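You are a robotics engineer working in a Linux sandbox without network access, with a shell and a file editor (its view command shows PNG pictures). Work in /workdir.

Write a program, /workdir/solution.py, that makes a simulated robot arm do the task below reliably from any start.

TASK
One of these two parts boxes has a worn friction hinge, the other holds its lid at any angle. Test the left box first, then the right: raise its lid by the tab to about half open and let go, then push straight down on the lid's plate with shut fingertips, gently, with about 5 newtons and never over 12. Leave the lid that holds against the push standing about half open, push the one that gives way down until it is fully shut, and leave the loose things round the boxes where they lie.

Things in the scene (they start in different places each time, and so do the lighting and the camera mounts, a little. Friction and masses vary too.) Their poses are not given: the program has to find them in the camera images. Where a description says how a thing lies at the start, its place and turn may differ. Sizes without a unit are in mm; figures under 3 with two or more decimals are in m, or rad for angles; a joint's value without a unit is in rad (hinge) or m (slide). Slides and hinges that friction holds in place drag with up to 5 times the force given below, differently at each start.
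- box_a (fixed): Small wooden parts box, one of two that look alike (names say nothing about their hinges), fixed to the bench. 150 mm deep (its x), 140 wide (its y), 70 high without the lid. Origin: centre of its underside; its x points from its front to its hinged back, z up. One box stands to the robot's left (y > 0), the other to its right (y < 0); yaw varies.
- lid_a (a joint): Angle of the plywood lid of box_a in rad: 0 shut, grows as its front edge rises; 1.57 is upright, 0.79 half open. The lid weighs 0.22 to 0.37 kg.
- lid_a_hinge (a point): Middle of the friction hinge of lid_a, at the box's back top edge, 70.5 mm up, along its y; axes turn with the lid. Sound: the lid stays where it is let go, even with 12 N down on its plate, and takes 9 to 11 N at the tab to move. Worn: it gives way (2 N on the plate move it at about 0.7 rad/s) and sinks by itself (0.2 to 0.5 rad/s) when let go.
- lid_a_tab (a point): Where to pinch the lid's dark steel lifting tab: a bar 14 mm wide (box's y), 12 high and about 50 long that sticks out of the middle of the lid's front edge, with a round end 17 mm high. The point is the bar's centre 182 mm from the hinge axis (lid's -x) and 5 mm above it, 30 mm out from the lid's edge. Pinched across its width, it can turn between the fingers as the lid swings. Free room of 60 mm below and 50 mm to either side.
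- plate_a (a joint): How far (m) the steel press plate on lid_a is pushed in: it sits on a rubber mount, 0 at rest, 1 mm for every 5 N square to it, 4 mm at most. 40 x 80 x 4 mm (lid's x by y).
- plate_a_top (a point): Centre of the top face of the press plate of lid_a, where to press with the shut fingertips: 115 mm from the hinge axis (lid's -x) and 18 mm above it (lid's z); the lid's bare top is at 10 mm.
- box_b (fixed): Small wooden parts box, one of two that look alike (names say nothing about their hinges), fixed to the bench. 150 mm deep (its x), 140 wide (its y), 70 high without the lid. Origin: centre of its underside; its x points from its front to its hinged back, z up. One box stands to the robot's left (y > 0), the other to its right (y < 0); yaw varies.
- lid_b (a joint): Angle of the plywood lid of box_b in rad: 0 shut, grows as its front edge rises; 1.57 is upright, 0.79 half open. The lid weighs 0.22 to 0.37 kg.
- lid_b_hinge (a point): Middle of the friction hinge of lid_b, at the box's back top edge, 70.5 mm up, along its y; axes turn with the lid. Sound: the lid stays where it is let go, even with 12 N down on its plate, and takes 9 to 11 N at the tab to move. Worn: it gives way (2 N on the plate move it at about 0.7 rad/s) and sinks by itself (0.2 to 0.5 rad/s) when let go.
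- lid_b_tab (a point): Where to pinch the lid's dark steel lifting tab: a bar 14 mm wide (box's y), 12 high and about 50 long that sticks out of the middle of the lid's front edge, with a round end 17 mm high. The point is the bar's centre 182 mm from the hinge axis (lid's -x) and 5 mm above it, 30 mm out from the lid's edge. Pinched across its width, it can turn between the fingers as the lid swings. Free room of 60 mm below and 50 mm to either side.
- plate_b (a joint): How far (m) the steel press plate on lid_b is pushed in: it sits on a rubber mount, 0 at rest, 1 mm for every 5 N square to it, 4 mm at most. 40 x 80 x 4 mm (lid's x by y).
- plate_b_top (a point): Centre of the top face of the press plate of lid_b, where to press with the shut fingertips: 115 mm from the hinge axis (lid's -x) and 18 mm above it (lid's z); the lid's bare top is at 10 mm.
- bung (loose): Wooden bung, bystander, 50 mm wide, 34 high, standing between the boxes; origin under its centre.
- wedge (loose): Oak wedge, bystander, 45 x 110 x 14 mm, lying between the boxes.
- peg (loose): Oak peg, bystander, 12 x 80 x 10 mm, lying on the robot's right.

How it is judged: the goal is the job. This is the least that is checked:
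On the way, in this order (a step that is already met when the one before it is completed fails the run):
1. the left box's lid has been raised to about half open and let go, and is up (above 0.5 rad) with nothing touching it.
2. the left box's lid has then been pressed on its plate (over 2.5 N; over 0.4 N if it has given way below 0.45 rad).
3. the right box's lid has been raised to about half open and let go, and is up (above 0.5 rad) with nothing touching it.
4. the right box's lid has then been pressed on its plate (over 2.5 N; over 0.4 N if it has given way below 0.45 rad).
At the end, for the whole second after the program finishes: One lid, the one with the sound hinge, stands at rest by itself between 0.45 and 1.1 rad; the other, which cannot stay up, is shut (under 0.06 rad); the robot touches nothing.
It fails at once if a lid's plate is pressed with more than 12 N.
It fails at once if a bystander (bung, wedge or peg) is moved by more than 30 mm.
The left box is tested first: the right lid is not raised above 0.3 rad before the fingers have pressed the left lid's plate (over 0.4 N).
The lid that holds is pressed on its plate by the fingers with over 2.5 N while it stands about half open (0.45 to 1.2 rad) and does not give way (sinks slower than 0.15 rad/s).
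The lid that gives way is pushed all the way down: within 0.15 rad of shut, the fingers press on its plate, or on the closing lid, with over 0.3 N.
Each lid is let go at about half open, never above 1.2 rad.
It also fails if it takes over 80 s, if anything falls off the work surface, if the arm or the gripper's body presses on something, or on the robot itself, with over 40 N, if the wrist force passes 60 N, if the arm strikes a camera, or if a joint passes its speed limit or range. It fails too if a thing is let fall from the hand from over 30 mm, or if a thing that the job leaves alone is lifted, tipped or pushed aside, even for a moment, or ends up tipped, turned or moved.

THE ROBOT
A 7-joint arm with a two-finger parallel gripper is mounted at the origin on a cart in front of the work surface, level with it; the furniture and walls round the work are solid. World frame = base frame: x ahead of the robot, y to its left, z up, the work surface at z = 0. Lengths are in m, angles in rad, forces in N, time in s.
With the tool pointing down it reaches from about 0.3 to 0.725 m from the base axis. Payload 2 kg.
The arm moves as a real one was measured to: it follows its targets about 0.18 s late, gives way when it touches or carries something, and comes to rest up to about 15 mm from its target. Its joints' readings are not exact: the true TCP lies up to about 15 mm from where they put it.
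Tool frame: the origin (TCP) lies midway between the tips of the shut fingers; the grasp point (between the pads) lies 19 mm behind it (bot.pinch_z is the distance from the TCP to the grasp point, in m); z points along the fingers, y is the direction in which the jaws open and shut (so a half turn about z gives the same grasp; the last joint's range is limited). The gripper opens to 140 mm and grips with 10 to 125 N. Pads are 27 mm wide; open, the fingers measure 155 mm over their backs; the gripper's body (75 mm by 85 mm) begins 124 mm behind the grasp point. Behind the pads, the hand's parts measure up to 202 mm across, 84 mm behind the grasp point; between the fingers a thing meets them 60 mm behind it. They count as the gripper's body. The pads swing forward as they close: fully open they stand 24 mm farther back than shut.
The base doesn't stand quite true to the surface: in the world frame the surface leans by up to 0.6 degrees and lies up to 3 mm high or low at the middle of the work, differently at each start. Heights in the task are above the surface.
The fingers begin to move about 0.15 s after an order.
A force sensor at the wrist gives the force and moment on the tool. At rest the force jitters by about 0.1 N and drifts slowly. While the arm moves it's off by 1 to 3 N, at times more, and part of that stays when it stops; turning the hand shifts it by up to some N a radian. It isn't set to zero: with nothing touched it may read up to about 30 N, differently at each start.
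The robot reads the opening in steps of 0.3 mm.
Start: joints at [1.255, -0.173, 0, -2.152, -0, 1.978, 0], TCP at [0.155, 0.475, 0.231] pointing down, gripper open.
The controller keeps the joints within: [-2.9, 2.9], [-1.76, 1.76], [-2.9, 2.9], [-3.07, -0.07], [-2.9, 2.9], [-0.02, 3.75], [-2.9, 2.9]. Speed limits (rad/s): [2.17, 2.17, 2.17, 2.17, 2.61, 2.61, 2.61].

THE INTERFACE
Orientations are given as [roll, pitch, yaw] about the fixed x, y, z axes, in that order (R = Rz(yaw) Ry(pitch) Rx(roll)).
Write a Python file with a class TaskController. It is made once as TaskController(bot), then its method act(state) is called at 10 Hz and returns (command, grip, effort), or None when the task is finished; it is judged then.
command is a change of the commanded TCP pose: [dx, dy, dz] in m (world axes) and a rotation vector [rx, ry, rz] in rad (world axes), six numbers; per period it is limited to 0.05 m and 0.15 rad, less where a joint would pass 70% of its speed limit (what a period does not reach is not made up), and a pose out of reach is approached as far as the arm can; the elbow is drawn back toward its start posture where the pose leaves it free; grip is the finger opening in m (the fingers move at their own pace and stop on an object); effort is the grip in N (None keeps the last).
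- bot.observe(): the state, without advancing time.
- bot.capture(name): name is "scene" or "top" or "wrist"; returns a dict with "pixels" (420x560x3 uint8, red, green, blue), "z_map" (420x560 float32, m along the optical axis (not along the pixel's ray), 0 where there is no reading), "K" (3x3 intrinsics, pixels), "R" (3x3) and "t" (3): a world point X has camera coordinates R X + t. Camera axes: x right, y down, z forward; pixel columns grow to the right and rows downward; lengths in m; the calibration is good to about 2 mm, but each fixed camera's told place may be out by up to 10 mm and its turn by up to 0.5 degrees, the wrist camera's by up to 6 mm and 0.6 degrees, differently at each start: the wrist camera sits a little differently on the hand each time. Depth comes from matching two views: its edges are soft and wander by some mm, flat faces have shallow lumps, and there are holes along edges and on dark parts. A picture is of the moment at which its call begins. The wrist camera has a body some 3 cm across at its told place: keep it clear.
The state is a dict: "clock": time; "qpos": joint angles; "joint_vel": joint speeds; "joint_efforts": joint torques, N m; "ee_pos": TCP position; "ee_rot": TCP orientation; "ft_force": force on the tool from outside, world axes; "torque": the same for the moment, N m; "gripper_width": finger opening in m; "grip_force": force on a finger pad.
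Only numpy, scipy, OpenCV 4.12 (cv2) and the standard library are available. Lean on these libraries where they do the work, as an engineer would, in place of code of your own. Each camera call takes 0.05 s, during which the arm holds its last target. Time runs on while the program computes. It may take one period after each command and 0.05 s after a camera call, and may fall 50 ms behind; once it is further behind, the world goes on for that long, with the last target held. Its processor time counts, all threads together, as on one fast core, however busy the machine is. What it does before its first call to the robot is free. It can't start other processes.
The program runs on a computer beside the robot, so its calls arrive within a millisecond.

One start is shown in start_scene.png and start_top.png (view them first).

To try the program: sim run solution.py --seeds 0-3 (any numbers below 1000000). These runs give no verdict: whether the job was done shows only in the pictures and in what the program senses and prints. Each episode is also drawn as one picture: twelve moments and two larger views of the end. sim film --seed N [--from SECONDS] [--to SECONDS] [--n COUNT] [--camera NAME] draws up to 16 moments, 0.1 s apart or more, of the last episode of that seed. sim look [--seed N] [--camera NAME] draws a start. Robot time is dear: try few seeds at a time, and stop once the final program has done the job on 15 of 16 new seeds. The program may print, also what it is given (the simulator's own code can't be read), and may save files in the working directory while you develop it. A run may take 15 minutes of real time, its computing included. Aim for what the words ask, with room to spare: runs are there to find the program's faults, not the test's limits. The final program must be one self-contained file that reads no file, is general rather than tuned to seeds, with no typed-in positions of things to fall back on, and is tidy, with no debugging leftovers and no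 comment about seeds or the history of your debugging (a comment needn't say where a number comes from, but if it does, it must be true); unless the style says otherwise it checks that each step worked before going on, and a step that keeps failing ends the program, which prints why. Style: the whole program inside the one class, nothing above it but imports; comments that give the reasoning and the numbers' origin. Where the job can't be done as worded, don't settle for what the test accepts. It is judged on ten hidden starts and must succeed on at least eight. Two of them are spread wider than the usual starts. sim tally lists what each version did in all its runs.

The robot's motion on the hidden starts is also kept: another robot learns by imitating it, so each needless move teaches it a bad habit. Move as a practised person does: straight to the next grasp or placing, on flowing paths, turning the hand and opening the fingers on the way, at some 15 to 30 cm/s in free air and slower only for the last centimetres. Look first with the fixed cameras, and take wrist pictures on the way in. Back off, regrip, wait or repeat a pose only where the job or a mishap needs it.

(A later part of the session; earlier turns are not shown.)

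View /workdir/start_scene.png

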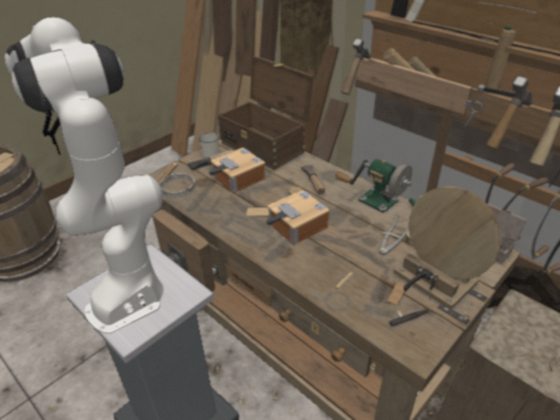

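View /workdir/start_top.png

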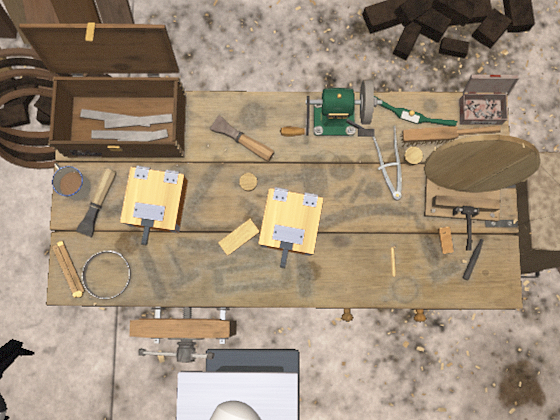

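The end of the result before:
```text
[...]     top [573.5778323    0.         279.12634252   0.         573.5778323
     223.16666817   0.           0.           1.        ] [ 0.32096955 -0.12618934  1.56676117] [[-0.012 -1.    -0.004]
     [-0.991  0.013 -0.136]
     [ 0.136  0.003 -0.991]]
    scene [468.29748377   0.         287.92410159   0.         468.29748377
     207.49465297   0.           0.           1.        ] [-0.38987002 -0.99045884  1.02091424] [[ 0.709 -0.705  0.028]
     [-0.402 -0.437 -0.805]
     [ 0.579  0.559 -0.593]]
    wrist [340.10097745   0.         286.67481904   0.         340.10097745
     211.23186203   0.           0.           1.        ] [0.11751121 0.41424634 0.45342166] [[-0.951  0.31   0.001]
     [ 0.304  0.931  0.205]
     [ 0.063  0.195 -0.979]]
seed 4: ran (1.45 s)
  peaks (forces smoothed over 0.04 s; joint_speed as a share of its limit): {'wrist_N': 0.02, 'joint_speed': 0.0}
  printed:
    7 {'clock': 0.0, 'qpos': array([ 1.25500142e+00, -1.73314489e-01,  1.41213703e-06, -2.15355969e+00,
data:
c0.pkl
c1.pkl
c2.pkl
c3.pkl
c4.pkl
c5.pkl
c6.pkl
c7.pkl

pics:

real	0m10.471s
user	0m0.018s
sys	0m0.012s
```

```bash
cd /workdir; ls -R . | head -30; cat > v.py <<'E'
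import pickle,numpy as np,cv2
def cloud(c):
    K=c['K'];z=c['z_map'];v,u=np.mgrid[:420,:560]
    P=np.stack([(u-K[0,2])/K[0,0]*z,(v-K[1,2])/K[1,1]*z,z],-1)
    return (P-c['t'])@c['R']
if __name__=="__main__":
  rows=[]
  for k in range(8):
    d=pickle.load(open(f'data/c{k}.pkl','rb'));c=d['top'];X=cloud(c)
    h=cv2.applyColorMap(np.clip((X[...,2]+.02)/.14*255,0,255).astype('u1'),cv2.COLORMAP_JET);h[c['z_map']==0]=0
    rows.append(np.hstack([c['pixels'][100:320,40:440,::-1],h[100:320,40:440]]))
  cv2.imwrite('a.png',np.hstack([np.vstack(rows[:4]),np.vstack(rows[4:])]))
E
python3 v.py
```

View /workdir/a.png

```text
.:
cap.py
data
pics
start_scene.png
start_top.png

./data:
c0.pkl
c1.pkl
c2.pkl
c3.pkl
c4.pkl
c5.pkl
c6.pkl
c7.pkl

./pics:
```

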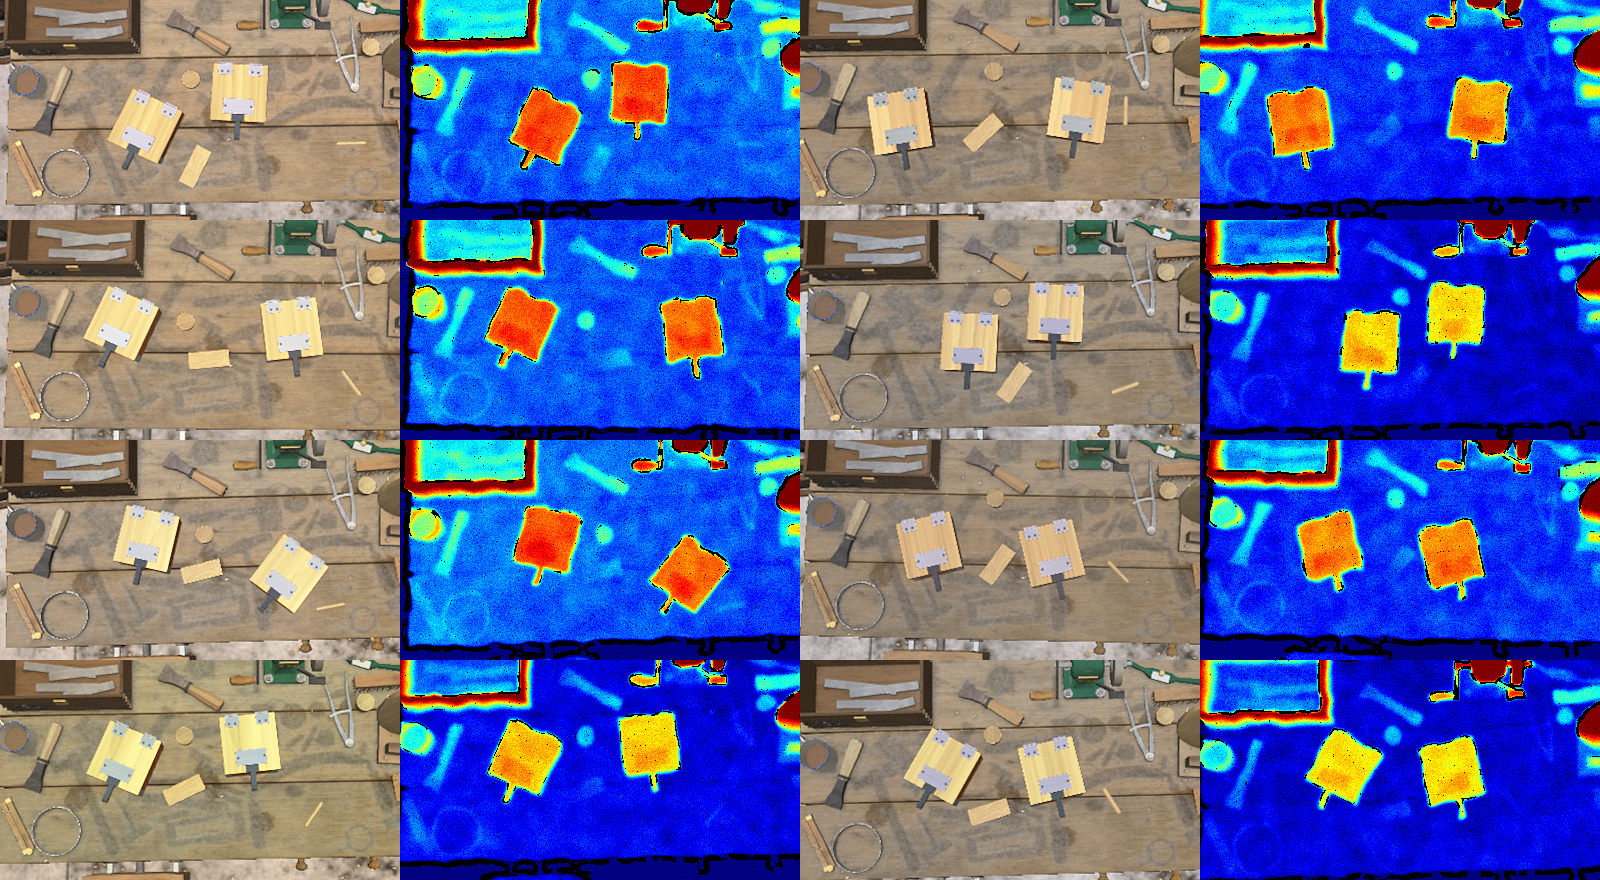

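```bash
cd /workdir; cat > coarse.py <<'E'
import numpy as np,cv2,pickle
from v import cloud
def find(c):
    X=cloud(c); ok=c['z_map']>0
    reach=ok&(X[...,0]>.3)&(X[...,0]<.85)&(abs(X[...,1])<.55)
    P=X[reach&(abs(X[...,2])<.04)][::7]
    A=np.c_[P[:,:2],np.ones(len(P))]; keep=np.ones(len(P),bool)
    for tol in (.015,.008,.005,.005):
        co=np.linalg.lstsq(A[keep],P[keep,2],rcond=None)[0]; keep=abs(A@co-P[:,2])<tol
    h=X[...,2]-X[...,:2]@co[:2]-co[2]
    m=(reach&(h>.055)&(h<.11)).astype('u1')
    m=cv2.morphologyEx(m,cv2.MORPH_CLOSE,np.ones((3,3),'u1'))
    body=cv2.morphologyEx(m,cv2.MORPH_OPEN,cv2.getStructuringElement(cv2.MORPH_ELLIPSE,(15,15)))
    n,lab=cv2.connectedComponents(body); out=[]
    for i in range(1,n):
        p=X[(lab==i)&ok&(h>.055)]
        (cx,cy),(a,b),ang=cv2.minAreaRect(p[:,:2].astype('f4'))
        if not(.12<a<.18 and .12<b<.18): continue
        best=[]
        for k in range(4):
            y=np.radians(ang)+k*np.pi/2; y=(y+np.pi)%(2*np.pi)-np.pi
            q=(X[reach&(h>.04)&(h<.11)][:,:2]-(cx,cy))@np.array([[np.cos(y),-np.sin(y)],[np.sin(y),np.cos(y)]])
            best.append((((q[:,0]<-.088)&(q[:,0]>-.125)&(abs(q[:,1])<.018)).sum(),y))
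        out.append((cx,cy,max(best)[1],a,b,np.median(h[lab==i]),max(best)[0],co@[cx,cy,1]))
    return sorted(out,key=lambda o:-o[1])
if __name__=="__main__":
  for k in range(8):
    d=pickle.load(open(f'data/c{k}.pkl','rb')); print(np.round(find(d['top']),3))
E
python3 coarse.py
cat > p1.py <<'E'
import numpy as np,cv2,pickle
from scipy.spatial.transform import Rotation as Ro
E
sed -n '/^def cloud/,/return (P/p' v.py >> p1.py; sed -n '/^def find/,/return sorted/p' coarse.py >> p1.py
cat >> p1.py <<'E'
class TaskController:
    def __init__(s,bot):
        s.bot=bot; s.g=s.run(); s.log=[]; s.pics=[]; s.grip=.14
    def act(s,st):
        s.st=st
        try: r=next(s.g)
        except StopIteration:
            pickle.dump((s.log,s.pics),open('/workdir/data/p1.pkl','wb')); return None
        s.log.append(dict(st,cmd=s.p.copy(),grip=s.grip)); return r
    def go(s,p,yaw,T):
        p0=s.p.copy();y0=s.yaw;n=int(T*10)
        for i in range(1,n+1):
            u=i/n;u=u*u*(3-2*u); q=p0+(p-p0)*u;y=y0+(yaw-y0)*u
            d=np.r_[q-s.p,0,0,y-s.yaw]; s.p=q;s.yaw=y
            yield d,s.grip,60
    def hold(s,T): yield from s.go(s.p,s.yaw,T)
    def pic(s): s.pics.append((s.bot.observe(),s.bot.capture('wrist')))
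    def run(s):
        b=find(s.bot.capture('top'))[0]; s.p=s.st['ee_pos'].copy(); s.yaw=s.st['ee_rot'][2]
        s.pic()
        ex=np.array([np.cos(b[2]),np.sin(b[2]),0]);c=np.array([b[0],b[1],0]);print(b)
        s.grip=.05
        yield from s.go(c-.107*ex+[0,0,.17],b[2],2.)
        s.pic()
        yield from s.hold(1); s.pic()
        yield from s.go(c-.107*ex+[0,0,.115],b[2],.6)
        yield from s.hold(1); s.pic()
        s.grip=0
        yield from s.go(c-.04*ex+[0,0,.125],b[2],.6)
        yield from s.hold(1); s.pic()
        for i in range(80):
            if i==5: f0=s.st['ft_force'].copy()
            if i>5 and s.st['ft_force'][2]-f0[2]>7: break
            s.p=s.p+[0,0,-.001]
            yield np.array([0,0,-.001,0,0,0]),0,60
        yield from s.hold(1); s.pic()
        yield from s.go(s.p+[0,0,.05],b[2],1.)
        yield from s.hold(.6)
E
sim run p1.py --seeds 0
cat > l1.py <<'E'
import pickle,numpy as np,cv2
from v import cloud
np.set_printoptions(precision=1,suppress=True,linewidth=200)
log,pics=pickle.load(open('data/p1.pkl','rb'))
for l in log: print('%.2f'%l['clock'],l['cmd']*1e3,(l['ee_pos']-l['cmd'])*1e3,l['ft_force']-log[0]['ft_force'],np.degrees(l['ee_rot']),round(l['gripper_width']*1e3,1))
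ims=[c['pixels'][...,::-1] for s,c in pics]
hs=[]
for s,c in pics:
    X=cloud(c);h=cv2.applyColorMap(np.clip((X[...,2]+.02)/.2*255,0,255).astype('u1'),cv2.COLORMAP_JET);h[c['z_map']==0]=0;hs.append(h)
cv2.imwrite('a.png',np.vstack([np.hstack(ims[:3]),np.hstack(ims[3:6]),np.hstack([hs[0],hs[2],hs[4]])]))
E
python3 l1.py
```

View /workdir/a.png

```text
[[ 5.24e-01  1.27e-01 -5.02e-01  1.50e-01  1.61e-01  8.10e-02  7.40e+01
   1.00e-02]
 [ 6.07e-01 -1.24e-01 -3.90e-02  1.43e-01  1.62e-01  8.10e-02  5.20e+01
   1.10e-02]]
[[ 6.04e-01  2.04e-01 -3.72e-01  1.49e-01  1.60e-01  8.00e-02  8.20e+01
   1.10e-02]
 [ 5.89e-01 -2.44e-01  1.16e-01  1.59e-01  1.46e-01  8.00e-02  6.60e+01
   8.00e-03]]
[[ 6.08e-01  1.26e-01 -2.71e-01  1.48e-01  1.62e-01  8.00e-02  8.00e+01
   1.30e-02]
 [ 5.03e-01 -2.49e-01 -6.83e-01  1.44e-01  1.64e-01  8.00e-02  6.00e+01
   8.00e-03]]
[[ 5.87e-01  1.82e-01 -4.29e-01  1.53e-01  1.60e-01  8.10e-02  8.10e+01
  -3.00e-03]
 [ 6.15e-01 -1.45e-01  8.30e-02  1.60e-01  1.48e-01  7.90e-02  6.40e+01
  -5.00e-03]]
[[ 5.33e-01  2.18e-01  1.68e-01  1.64e-01  1.52e-01  8.10e-02  7.00e+01
   4.00e-03]
 [ 5.55e-01 -2.46e-01 -1.19e-01  1.46e-01  1.64e-01  8.00e-02  6.10e+01
   1.00e-03]]
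[[ 5.48e-01  6.40e-02 -8.80e-02  1.48e-01  1.62e-01  8.00e-02  8.30e+01
  -6.00e-03]
 [ 6.22e-01 -1.67e-01 -7.40e-02  1.48e-01  1.66e-01  8.00e-02  6.50e+01
  -8.00e-03]]
[[ 5.62e-01  1.65e-01  2.95e-01  1.66e-01  1.49e-01  8.00e-02  8.00e+01
   4.00e-03]
 [ 5.52e-01 -1.59e-01  2.23e-01  1.64e-01  1.53e-01  8.00e-02  7.10e+01
   4.00e-03]]
[[ 6.06e-01  1.29e-01 -5.53e-01  1.51e-01  1.59e-01  7.90e-02  7.30e+01
  -8.00e-03]
 [ 5.84e-01 -1.56e-01  1.76e-01  1.62e-01  1.47e-01  7.90e-02  6.70e+01
  -8.00e-03]]
seed 0: ran (14.85 s)
  peaks (forces smoothed over 0.04 s; joint_speed as a share of its limit): {'wrist_N': 8.57, 'joint_speed': 0.22}
  printed:
    (0.6036736965179443, 0.20358717441558838, np.float64(-0.37157115950668995), 0.1494600772857666, 0.15984325110912323, np.float64(0.08007080128574631), np.int64(82), np.float64(0.011096577887480644))
seed 0 drawn, picture: /workdir/pics/film_9_0.png
1 run
0.00 [157.5 472.8 229.8] [-2.5  1.7  0.4] [0. 0. 0.] [180.    0.1  71.9] 140.0
0.20 [164.8 467.9 228.6] [-9.8  6.5  1.7] [-0.1  0.  -0.2] [180.    0.1  71.9] 140.0
0.30 [176.2 460.4 226.6] [-21.1  14.    3.6] [-0.6  0.3 -0.1] [-180.     0.1   71.9] 130.1
0.40 [191.3 450.3 224. ] [-34.   22.6   5.4] [-1.6  0.5  0.5] [-180.     0.2   71.1] 105.2
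0.50 [209.5 438.2 220.8] [-45.6  30.5   6.6] [-1.   0.6  0.4] [-179.9    0.5   69.2] 80.3
0.60 [230.4 424.3 217.2] [-54.8  37.    7.1] [-1.4  0.4 -0.2] [-179.8    0.9   66.1] 55.1
0.70 [253.3 409.1 213.3] [-61.9  41.9   7.5] [-0.8  0.2 -0.1] [-179.7    1.3   62. ] 49.9
0.80 [277.8 392.8 209. ] [-67.   45.8   8.3] [ 0.3  0.3 -1.3] [-179.7    1.5   57.1] 49.9
0.90 [303.4 375.8 204.6] [-70.4  48.6   9.2] [ 0.8 -1.4 -0.7] [-179.7    1.5   51.6] 49.9
1.00 [329.5 358.4 200.1] [-72.7  50.   10. ] [ 2.7 -0.6 -1.2] [-179.8    1.5   45.4] 49.9
1.10 [355.6 341.1 195.6] [-74.1  50.2  10.7] [ 3.5 -1.3 -0.9] [-179.9    1.5   38.9] 49.9
1.20 [381.1 324.1 191.2] [-75.1  48.8  12. ] [ 5.1 -0.7 -1. ] [-179.9    1.3   32.2] 49.9
1.30 [405.7 307.8 187. ] [-75.1  46.5  13.5] [ 2.5 -3.1 -0.3] [-179.8    1.2   25.3] 49.9
1.40 [428.6 292.6 183. ] [-74.1  43.3  13.4] [ 4.9 -1.6 -0.6] [-179.6    1.    18.4] 49.9
1.50 [449.5 278.7 179.4] [-72.1  38.6  11.7] [ 5.7 -3.2 -0.4] [-179.7    0.9   11.7] 49.9
1.60 [467.7 266.6 176.3] [-67.6  33.3  10. ] [ 5.5 -4.1  0.3] [-179.8    0.9    5.4] 49.9
1.70 [482.8 256.5 173.7] [-60.6  27.2   8.5] [ 5.6 -5.9 -0.6] [179.9   0.7  -0.6] 49.9
1.80 [494.2 248.9 171.7] [-51.4  20.2   7. ] [ 4.8 -6.  -0.7] [179.5   0.5  -5.9] 49.9
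1.90 [501.4 244.1 170.4] [-40.5  12.1   5.2] [ 6.5 -7.8 -0.2] [179.2   0.2 -10.5] 49.9
2.00 [504.  242.4 170. ] [-28.5   3.9   2.8] [ 6.  -8.  -0.1] [179.    0.1 -14.4] 49.9
2.10 [504.  242.4 170. ] [-17.5  -2.9   0.4] [ 5.7 -8.2  0.4] [178.9   0.  -17.3] 49.9
2.25 [504.  242.4 170. ] [-7.9 -8.  -1.9] [ 6.  -8.5  0.1] [178.8  -0.  -19.6] 49.9
2.35 [504.  242.4 170. ] [-5.7 -8.6 -2.5] [ 5.6 -8.4 -0.6] [178.8  -0.  -20.1] 49.9
2.45 [504.  242.4 170. ] [-5.3 -8.  -2.4] [ 5.2 -7.9 -0.5] [178.8  -0.1 -20.3] 49.9
2.55 [504.  242.4 170. ] [-5.4 -7.1 -2.1] [ 5.2 -8.2 -0.4] [178.8  -0.1 -20.4] 49.9
2.65 [504.  242.4 170. ] [-5.5 -6.6 -2.1] [ 5.6 -8.2 -0.3] [178.8  -0.1 -20.4] 49.9
2.75 [504.  242.4 170. ] [-5.5 -6.5 -2.1] [ 5.3 -8.2 -0.4] [178.8  -0.1 -20.4] 49.9
2.85 [504.  242.4 170. ] [-5.5 -6.6 -2.1] [ 5.3 -8.4 -0.3] [178.9  -0.1 -20.4] 49.9
2.95 [504.  242.4 170. ] [-5.5 -6.6 -2.2] [ 5.4 -8.2 -0.3] [178.9  -0.  -20.4] 49.9
3.05 [504.  242.4 170. ] [-5.5 -6.6 -2.2] [ 5.5 -8.3 -0.3] [178.9  -0.  -20.4] 49.9
3.15 [504.  242.4 165.9] [-5.5 -6.5  1.9] [ 5.6 -8.3 -0.6] [178.9  -0.  -20.5] 49.9
3.30 [504.  242.4 155.7] [-5.6 -6.4 12. ] [ 5.5 -8.3 -0.4] [178.9   0.  -20.5] 49.9
3.40 [504.  242.4 142.5] [-5.6 -6.4 24.9] [ 5.  -8.5  0.2] [178.9   0.  -20.5] 49.9
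3.50 [504.  242.4 129.3] [-4.7 -6.1 35.7] [ 5.4 -7.9  0.4] [178.9  -0.  -20.5] 49.9
3.60 [504.  242.4 119.1] [-2.9 -5.6 38.4] [ 4.8 -8.1 -0.1] [178.9  -0.1 -20.5] 49.9
3.70 [504.  242.4 115. ] [-2.1 -5.4 30. ] [ 5.4 -8.7  0.6] [178.8  -0.2 -20.5] 49.9
3.80 [504.  242.4 115. ] [-2.3 -5.6 15.8] [ 5.8 -8.7 -0. ] [178.7  -0.1 -20.5] 49.9
3.90 [504.  242.4 115. ] [-2.8 -6.   4.2] [ 5.5 -8.6 -2. ] [178.4   0.  -20.6] 49.9
4.00 [504.  242.4 115. ] [-3.  -6.4 -1.8] [ 4.7 -7.8 -1.2] [178.3   0.1 -20.6] 49.9
4.10 [504.  242.4 115. ] [-2.9 -6.3 -2.8] [ 5.1 -8.2  0. ] [178.3   0.1 -20.6] 49.9
4.20 [504.  242.4 115. ] [-2.5 -6.1 -2.8] [ 5.5 -8.1  0. ] [178.4   0.1 -20.6] 49.9
4.30 [504.  242.4 115. ] [-2.4 -6.  -2.8] [ 5.4 -8.2 -0.2] [178.4   0.1 -20.6] 49.9
4.40 [504.  242.4 115. ] [-2.4 -5.9 -2.8] [ 5.1 -8.1 -0.3] [178.4   0.1 -20.6] 49.9
4.50 [504.  242.4 115. ] [-2.5 -5.7 -2.8] [ 5.4 -8.2 -0.3] [178.4   0.2 -20.6] 49.9
4.60 [504.  242.4 115. ] [-2.6 -5.6 -2.9] [ 5.4 -8.1 -0.2] [178.5   0.2 -20.6] 49.9
4.70 [504.  242.4 115. ] [-2.6 -5.5 -2.9] [ 5.1 -8.2 -0.1] [178.5   0.2 -20.6] 49.9
4.80 [508.6 240.6 115.7] [-7.3 -3.6 -3.7] [ 5.2 -8.2 -0.4] [178.5   0.2 -20.6] 49.9
4.95 [520.2 236.1 117.6] [-18.9   1.1  -5.6] [ 5.2 -8.  -0.3] [178.5   0.2 -20.6] 49.9
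5.05 [535.2 230.3 120. ] [-33.4   6.3  -7.9] [ 4.8 -8.  -0.8] [178.6   0.2 -20.7] 40.0
5.15 [550.2 224.4 122.4] [-44.8  10.   -8.6] [ 2.7 -8.4 -1.7] [178.7   0.1 -21. ] 15.1
5.25 [561.8 219.9 124.3] [-46.1  10.9  -6.8] [ 4.3 -9.8  0.3] [179.1  -0.4 -21.4] 0.0
5.35 [566.4 218.1 125. ] [-35.2   7.5  -3.7] [ 5.2 -8.3  1. ] [179.6  -1.  -21.6] 0.0
5.45 [566.4 218.1 125. ] [-19.8   1.2  -1.2] [ 5.1 -8.6  0.6] [179.7  -1.3 -21.7] 0.0
5.55 [566.4 218.1 125. ] [-7.9 -4.  -0.6] [ 6.  -8.4  1.3] [179.7  -1.4 -21.8] 0.0
5.65 [566.4 218.1 125. ] [-1.2 -6.6 -1.4] [ 5.5 -8.8  0.4] [179.6  -1.4 -21.9] 0.0
5.75 [566.4 218.1 125. ] [ 1.  -6.6 -2.7] [ 5.8 -8.8  0.1] [179.5  -1.3 -21.9] 0.0
5.85 [566.4 218.1 125. ] [ 0.9 -5.2 -3.3] [ 5.5 -8.3 -0.4] [179.5  -1.3 -21.8] 0.0
5.95 [566.4 218.1 125. ] [ 0.4 -3.9 -3.3] [ 5.7 -8.4  0. ] [179.5  -1.2 -21.6] 0.0
6.05 [566.4 218.1 125. ] [ 0.2 -3.1 -3.1] [ 5.2 -8.2 -0.1] [179.5  -1.2 -21.6] 0.0
6.15 [566.4 218.1 125. ] [ 0.2 -3.  -3. ] [ 5.3 -8.2 -0.2] [179.6  -1.2 -21.6] 0.0
6.25 [566.4 218.1 125. ] [ 0.3 -3.1 -3. ] [ 5.2 -8.4 -0.2] [179.6  -1.1 -21.6] 0.0
6.35 [566.4 218.1 125. ] [ 0.3 -3.1 -3.1] [ 5.4 -8.3 -0.1] [179.6  -1.1 -21.6] 0.0
6.45 [566.4 218.1 124. ] [ 0.2 -3.  -2.1] [ 5.3 -8.2 -0.3] [179.7  -1.1 -21.6] 0.0
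6.60 [566.4 218.1 123. ] [ 0.2 -2.8 -1.1] [ 5.3 -8.4 -0.1] [179.7  -1.  -21.6] 0.0
6.70 [566.4 218.1 122. ] [ 0.1 -2.6 -0.2] [ 5.5 -8.2 -0. ] [179.7  -1.  -21.6] 0.0
6.80 [566.4 218.1 121. ] [-0.  -2.5  0.7] [ 5.1 -8.3 -0.1] [179.7  -1.  -21.6] 0.0
6.90 [566.4 218.1 120. ] [-0.2 -2.4  1.2] [ 5.  -8.3  0.5] [179.7  -0.9 -21.6] 0.0
7.00 [566.4 218.1 119. ] [-0.5 -2.4  1.4] [ 5.1 -8.2 -0. ] [179.7  -0.9 -21.6] 0.0
7.10 [566.4 218.1 118. ] [-0.9 -2.5  1.4] [ 5.3 -8.1  0.2] [179.6  -0.8 -21.6] 0.0
7.20 [566.4 218.1 117. ] [-1.2 -2.5  1.4] [ 5.3 -8.1 -0.1] [179.6  -0.7 -21.6] 0.0
7.30 [566.4 218.1 116. ] [-1.6 -2.6  1.5] [ 5.4 -8.4 -0.3] [179.5  -0.6 -21.6] 0.0
7.40 [566.4 218.1 115. ] [-1.9 -2.6  1.6] [ 5.3 -8.3  0.2] [179.5  -0.5 -21.6] 0.0
7.50 [566.4 218.1 114. ] [-2.2 -2.6  1.8] [ 5.4 -8.3 -0. ] [179.5  -0.5 -21.6] 0.0
7.60 [566.4 218.1 113. ] [-2.5 -2.6  1.9] [ 5.5 -8.2 -0.3] [179.4  -0.4 -21.6] 0.0
7.70 [566.4 218.1 112. ] [-2.9 -2.7  2. ] [ 5.4 -8.1 -0.3] [179.4  -0.3 -21.6] 0.0
7.80 [566.4 218.1 111. ] [-3.2 -2.7  2.2] [ 5.6 -7.9 -0.2] [179.3  -0.2 -21.6] 0.0
7.90 [566.4 218.1 110. ] [-3.5 -2.8  2.3] [ 5.4 -8.   0.1] [179.3  -0.2 -21.6] 0.0
8.00 [566.4 218.1 109. ] [-3.8 -2.8  2.4] [ 5.1 -8.4 -0.1] [179.3  -0.1 -21.6] 0.0
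8.10 [566.4 218.1 108. ] [-4.1 -2.9  2.6] [ 5.5 -8.1  0.1] [179.2  -0.  -21.6] 0.0
8.20 [566.4 218.1 107. ] [-4.5 -2.9  2.7] [ 5.1 -8.2 -0. ] [179.2   0.  -21.6] 0.0
8.30 [566.4 218.1 106. ] [-4.8 -3.   2.8] [ 5.4 -8.5  0. ] [179.1   0.1 -21.6] 0.0
8.40 [566.4 218.1 105. ] [-5.1 -3.1  2.9] [ 5.1 -8.5  0.2] [179.1   0.2 -21.6] 0.0
8.50 [566.4 218.1 104. ] [-5.4 -3.1  3.1] [ 5.4 -8.2 -0.1] [179.    0.3 -21.6] 0.0
8.60 [566.4 218.1 103. ] [-5.8 -3.2  3.2] [ 5.4 -8.5 -0.4] [179.    0.3 -21.6] 0.0
8.70 [566.4 218.1 102. ] [-6.1 -3.3  3.3] [ 5.2 -8.6 -0. ] [178.9   0.4 -21.6] 0.0
8.80 [566.4 218.1 101. ] [-6.1 -3.2  3.4] [ 5.5 -8.3 -0.3] [178.9   0.4 -21.6] 0.0
8.90 [566.4 218.1 100. ] [-6.  -3.1  3.6] [ 5.2 -8.5 -0.3] [178.9   0.5 -21.6] 0.0
9.00 [566.4 218.1  99. ] [-5.8 -3.   3.6] [ 5.1 -8.7  0.1] [178.9   0.5 -21.6] 0.0
9.10 [566.4 218.1  98. ] [-5.6 -2.9  3.7] [ 4.9 -8.5 -0.2] [179.    0.5 -21.6] 0.0
9.20 [566.4 218.1  97. ] [-5.5 -2.8  3.7] [ 5.3 -8.7 -0.2] [179.    0.5 -21.6] 0.0
9.30 [566.4 218.1  96. ] [-5.3 -2.7  3.8] [ 5.2 -8.5 -0.2] [179.    0.5 -21.6] 0.0
9.40 [566.4 218.1  95. ] [-5.1 -2.6  3.8] [ 5.1 -8.4 -0. ] [179.    0.5 -21.6] 0.0
9.50 [566.4 218.1  94. ] [-4.9 -2.5  3.9] [ 5.2 -8.4 -0.3] [179.    0.5 -21.6] 0.0
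9.60 [566.4 218.1  93. ] [-4.7 -2.4  4. ] [ 5.5 -8.6  0.2] [179.    0.5 -21.6] 0.0
9.70 [566.4 218.1  92. ] [-4.7 -2.3  4.5] [ 4.5 -8.9  1.7] [179.    0.5 -21.6] -0.0
9.80 [566.4 218.1  91. ] [-4.7 -2.3  5.5] [ 4.6 -8.8  1.7] [179.    0.5 -21.6] -0.0
9.90 [566.4 218.1  90. ] [-4.7 -2.3  6.5] [ 4.5 -8.8  1.8] [179.    0.5 -21.6] -0.0
10.00 [566.4 218.1  89. ] [-4.7 -2.3  7.3] [ 4.4 -9.   2.3] [179.    0.5 -21.6] -0.0
10.10 [566.4 218.1  88. ] [-4.7 -2.3  8.2] [ 4.3 -9.   3.1] [179.    0.5 -21.6] -0.0
10.20 [566.4 218.1  87. ] [-4.7 -2.3  9.1] [ 4.1 -9.   3.5] [179.    0.5 -21.6] -0.0
10.30 [566.4 218.1  86. ] [-4.7 -2.3  9.9] [ 4.1 -9.2  4.2] [179.1   0.5 -21.6] -0.0
10.40 [566.4 218.1  85. ] [-4.7 -2.3 10.8] [ 3.8 -9.1  4.7] [179.1   0.5 -21.6] -0.0
10.50 [566.4 218.1  84. ] [-4.8 -2.3 11.7] [ 3.8 -9.1  5.3] [179.1   0.5 -21.6] -0.0
10.60 [566.4 218.1  83. ] [-4.8 -2.3 12.5] [ 3.7 -9.2  5.9] [179.1   0.5 -21.6] -0.0
10.70 [566.4 218.1  82. ] [-4.8 -2.3 13.4] [ 3.7 -9.3  6.4] [179.1   0.5 -21.6] -0.0
10.80 [566.4 218.1  81. ] [-4.8 -2.3 14.3] [ 3.2 -9.4  6.9] [179.1   0.5 -21.6] 0.0
10.90 [566.4 218.1  81. ] [-4.8 -2.2 14.1] [ 3.2 -9.3  7.6] [179.1   0.5 -21.6] 0.0
11.00 [566.4 218.1  81. ] [-4.8 -2.2 14. ] [ 3.1 -9.4  7.8] [179.2   0.5 -21.6] 0.0
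11.10 [566.4 218.1  81. ] [-4.8 -2.2 14. ] [ 3.  -9.5  8.1] [179.2   0.5 -21.6] 0.0
11.20 [566.4 218.1  81. ] [-4.8 -2.2 14. ] [ 3.  -9.4  8. ] [179.2   0.5 -21.6] 0.0
11.30 [566.4 218.1  81. ] [-4.8 -2.2 14. ] [ 2.9 -9.5  8. ] [179.2   0.5 -21.6] 0.0
11.40 [566.4 218.1  81. ] [-4.8 -2.2 14. ] [ 2.9 -9.5  8.1] [179.2   0.5 -21.6] 0.0
11.50 [566.4 218.1  81. ] [-4.8 -2.2 14. ] [ 2.9 -9.4  7.9] [179.2   0.5 -21.7] 0.0
11.60 [566.4 218.1  81. ] [-4.8 -2.2 14. ] [ 2.9 -9.4  8. ] [179.2   0.5 -21.7] 0.0
11.70 [566.4 218.1  81. ] [-4.8 -2.2 14. ] [ 2.9 -9.5  7.9] [179.2   0.5 -21.7] 0.0
11.80 [566.4 218.1  81. ] [-4.8 -2.2 14. ] [ 3.  -9.4  8.1] [179.2   0.5 -21.7] 0.0
11.90 [566.4 218.1  82.4] [-4.8 -2.2 12.6] [ 3.1 -9.5  8. ] [179.2   0.5 -21.7] 0.0
12.05 [566.4 218.1  86.2] [-4.8 -2.2  8.8] [ 2.9 -9.5  8. ] [179.2   0.6 -21.7] 0.0
12.15 [566.4 218.1  91.8] [-4.8 -2.2  3.2] [ 3.1 -9.5  8. ] [179.2   0.6 -21.7] 0.0
12.25 [566.4 218.1  98.6] [-4.8 -2.2 -3.6] [ 3.1 -9.4  7.8] [179.2   0.6 -21.7] 0.0
12.35 [566.4 218.1 106. ] [ -4.6  -2.1 -10.5] [ 1.7 -9.8  5.8] [179.2   0.5 -21.7] 0.0
12.45 [566.4 218.1 113.4] [ -4.3  -2.  -17.3] [ 1.9 -9.7  3.5] [179.3   0.5 -21.7] -0.0
12.55 [566.4 218.1 120.2] [ -3.7  -1.7 -22.9] [ 4.9 -8.1 -0.3] [179.4   0.4 -21.7] -0.0
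12.65 [566.4 218.1 125.8] [ -1.3  -0.2 -25.6] [ 5.3 -8.2 -0.5] [179.6   0.1 -21.6] -0.0
12.75 [566.4 218.1 129.6] [  1.4   1.3 -24.3] [ 4.6 -8.5  0. ] [179.9  -0.1 -21.6] -0.0
12.85 [566.4 218.1 131. ] [  2.6   2.  -19.3] [ 4.8 -8.3 -0.2] [-180.    -0.3  -21.6] -0.0
12.95 [566.4 218.1 131. ] [  3.    2.2 -13. ] [ 5.3 -8.9  0.5] [-179.9   -0.3  -21.6] -0.0
13.05 [566.4 218.1 131. ] [ 3.1  2.2 -8.4] [ 5.4 -8.6  0.3] [-179.8   -0.4  -21.6] -0.0
13.15 [566.4 218.1 131. ] [ 3.1  2.2 -6.3] [ 5.5 -8.5 -0. ] [-179.8   -0.4  -21.6] -0.0
13.25 [566.4 218.1 131. ] [ 2.9  2.2 -6.1] [ 5.2 -8.3 -0.5] [-179.8   -0.4  -21.6] -0.0
13.35 [566.4 218.1 131. ] [ 2.8  2.1 -6.1] [ 5.1 -8.5 -0.1] [-179.8   -0.4  -21.6] -0.0
13.45 [566.4 218.1 131. ] [ 2.7  2.1 -6.1] [ 5.  -8.3 -0.1] [-179.8   -0.4  -21.6] -0.0
```

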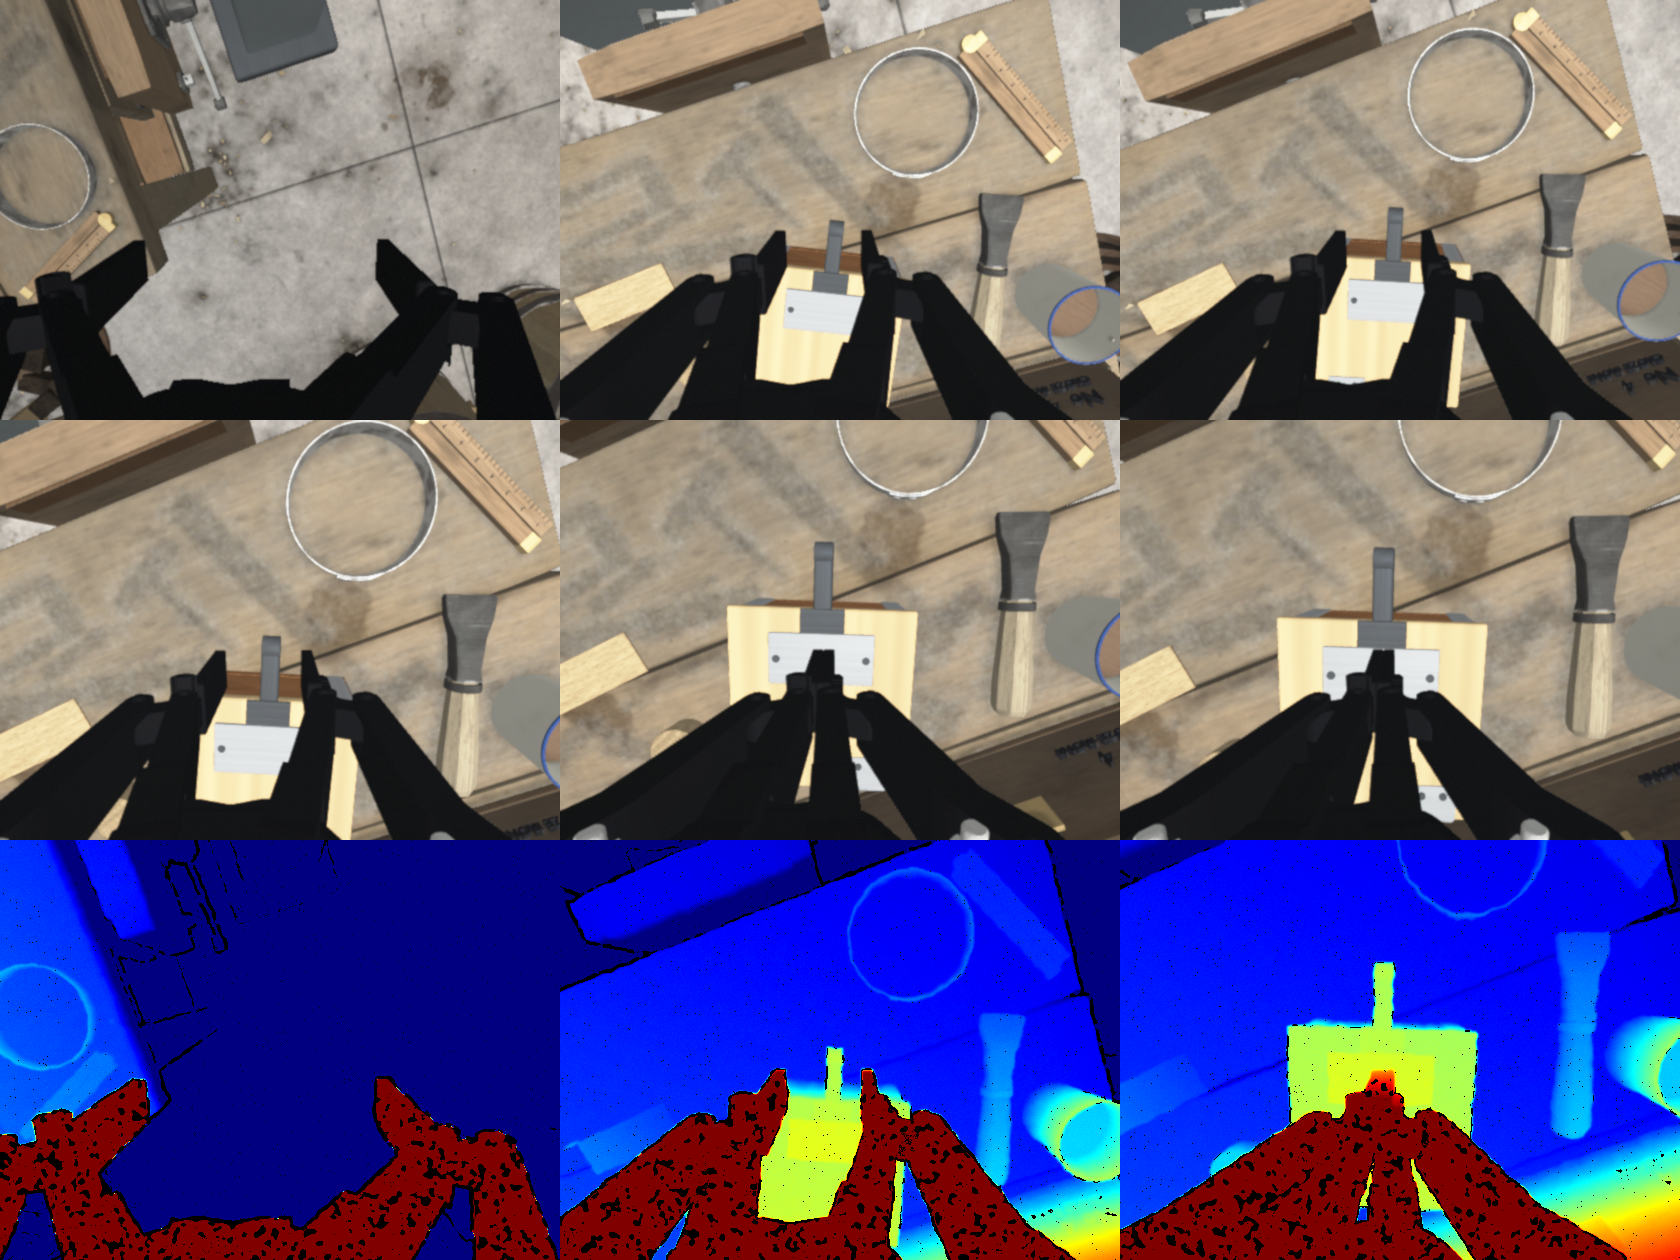

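```bash
cd /workdir; cat > l2.py <<'E'
import pickle,numpy as np,cv2
from v import cloud
from scipy.spatial.transform import Rotation as Ro
np.set_printoptions(precision=1,suppress=True,linewidth=200)
log,pics=pickle.load(open('data/p1.pkl','rb'))
out=[]
for i,(s,c) in enumerate(pics):
    X=cloud(c);ok=c['z_map']>0;R=Ro.from_euler('xyz',s['ee_rot']).as_matrix()
    T=(X-s['ee_pos'])@R
    print('cam',(-c['R'].T@c['t']-s['ee_pos'])@R*1e3, s['gripper_width'])
    f=ok&(c['pixels'].max(2)<45)&(T[...,2]<.01)&(T[...,2]>-.06)&(abs(T[...,0])<.04)
    P=T[f]*1e3
    for z0 in range(-60,10,10):
        q=P[(P[:,2]>z0)&(P[:,2]<z0+10)]
        if len(q)>5: print('  ',z0,len(q),np.percentile(q[:,0],[5,50,95]),np.percentile(q[:,1],[2,98]))
    if i in(2,4,5):
        yaw=-.3716;ex=np.array([np.cos(yaw),np.sin(yaw),0]);ey=np.array([-ex[1],ex[0],0])
        B=np.stack([(X-[.6037,.2036,0])@ex,(X-[.6037,.2036,0])@ey,X[...,2]],-1)*1e3
        m=ok&(c['pixels'].max(2)>45)&(B[...,2]>20)&(abs(B[...,1])<90)&(B[...,0]>-160)&(B[...,0]<90)
        im=np.full((700,900,3),255,'u1')
        for b,col in zip(B[m],c['pixels'][m]):
            cv2.circle(im,(int((b[0]+160)*4),int((b[1]+90)*2.5)),1,[int(x*.8) for x in col[::-1]],-1)
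            if abs(b[1]-np.median(B[m&(B[...,0]<-95)][:,1]))<5: cv2.circle(im,(int((b[0]+160)*4),int(700-(b[2]-50)*4)),1,(0,0,0),-1)
        for x in range(-160,60,20): cv2.putText(im,str(x),((x+160)*4,690),0,.4,(0,0,255));cv2.line(im,((x+160)*4,450),((x+160)*4,700),(200,200,255))
        for z in range(60,110,10): cv2.putText(im,str(z),(860,700-(z-50)*4),0,.4,(0,0,255));cv2.line(im,(0,700-(z-50)*4),(900,700-(z-50)*4),(200,200,255))
        out.append(im)
cv2.imwrite('a.png',np.hstack(out[:2]))
print(np.array([l['qpos'] for l in log[::20]]))
E
python3 l2.py
```

View /workdir/a.png

```text
cam [ -69.3  -17.  -223. ] 0.140014
   -60 747 [-10.3   1.1  13.6] [-76.8  73.6]
   -50 633 [-10.6  -2.6  14. ] [-76.7  75.1]
   -40 535 [-11.2  -1.8  14. ] [-78.3  76.8]
   -30 120 [-10.3  -0.4  18.1] [-87.3  83. ]
   -20 24 [-6.4  2.2 34.9] [-131.8   90.1]
   -10 13 [-2.9  4.9 35.8] [-168.2   83.4]
   0 12 [-0.1  3.9 18.7] [-81.2  84.6]
cam [ -69.3  -17.  -223. ] 0.049867999999999996
   -60 345 [-10.9  -4.6  10.6] [-48.3  29.1]
   -50 317 [-10.8  -4.4  10.4] [-39.4  30.9]
   -40 220 [-10.9  -3.5  10.3] [-38.1  30.2]
   -30 210 [-11.   -6.9  11.8] [-33.1  29. ]
   -20 158 [-10.8  -7.3  12.1] [-33.7  30.7]
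   -10 79 [-10.1  -5.1  13.4] [-34.4  37.2]
   0 20 [-8.4 -1.5  9.8] [-38.8  37.9]
cam [ -69.3  -17.  -223. ] 0.049867999999999996
   -60 364 [-10.8  -4.3  11. ] [-48.3  43.9]
   -50 287 [-10.7  -6.9  10.8] [-38.5  38.5]
   -40 246 [-10.7  -4.3  10.9] [-37.   30.4]
   -30 209 [-10.8  -6.1  11.8] [-33.9  29.4]
   -20 181 [-10.8  -6.1  10. ] [-32.9  30.2]
   -10 38 [-10.4  -5.9  11.6] [-34.2  29.1]
   0 14 [-7.7 -7.   7. ] [-33.   27.3]
cam [ -69.3  -17.  -223. ] 0.049867999999999996
   -60 362 [-10.7  -3.7  10.7] [-38.7  47.4]
   -50 289 [-10.5  -5.9   8.2] [-39.7  29.1]
   -40 252 [-10.5  -5.7  10.6] [-33.4  29.4]
   -30 211 [-10.2  -3.5  12.1] [-32.7  30.1]
   -20 159 [-10.1  -7.1  12.5] [-32.5  30.7]
   -10 52 [-9.8 -8.2 16. ] [-33.6  32.2]
   0 13 [-7.2 -1.6 18.5] [-34.   38.9]
cam [ -69.3  -17.  -223. ] 0.0
   -60 154 [-11.  -10.4  -3.9] [-14.2   8.8]
   -50 164 [-10.8 -10.2  -3.7] [-13.8   4.1]
   -40 100 [-10.8 -10.2  -3.7] [-12.7   4.2]
   -30 92 [-10.5 -10.2  -9.7] [-8.3  4.6]
   -20 91 [-10.6 -10.2  -9.7] [-7.9  4.7]
   -10 36 [-10.3  -9.9  -9. ] [-7.4  4.4]
cam [ -69.3  -17.  -223. ] 0.0
   -60 137 [-11.8 -10.6  -4.2] [-13.6   4.8]
   -50 154 [-10.9 -10.3  -3.1] [-13.9   4. ]
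   -40 115 [-10.9 -10.2  -4.3] [-13.2   2.5]
   -30 75 [-10.7 -10.3  -9.7] [-8.3  4.4]
   -20 67 [-10.8 -10.   -9.6] [-8.   4.6]
   -10 44 [-10.6  -9.7  -9.3] [-7.5  4.4]
[[ 1.3 -0.2  0.  -2.2 -0.   2.   0. ]
 [ 0.7  0.  -0.3 -2.1 -0.   2.1  0.8]
 [ 0.6  0.1 -0.1 -2.1 -0.   2.2  0.8]
 [ 0.5  0.2 -0.1 -1.9  0.   2.2  0.7]
 [ 0.4  0.3 -0.1 -1.9  0.   2.2  0.7]
 [ 0.4  0.3 -0.  -1.9  0.   2.2  0.7]
 [ 0.4  0.3 -0.  -2.   0.   2.2  0.7]]
```

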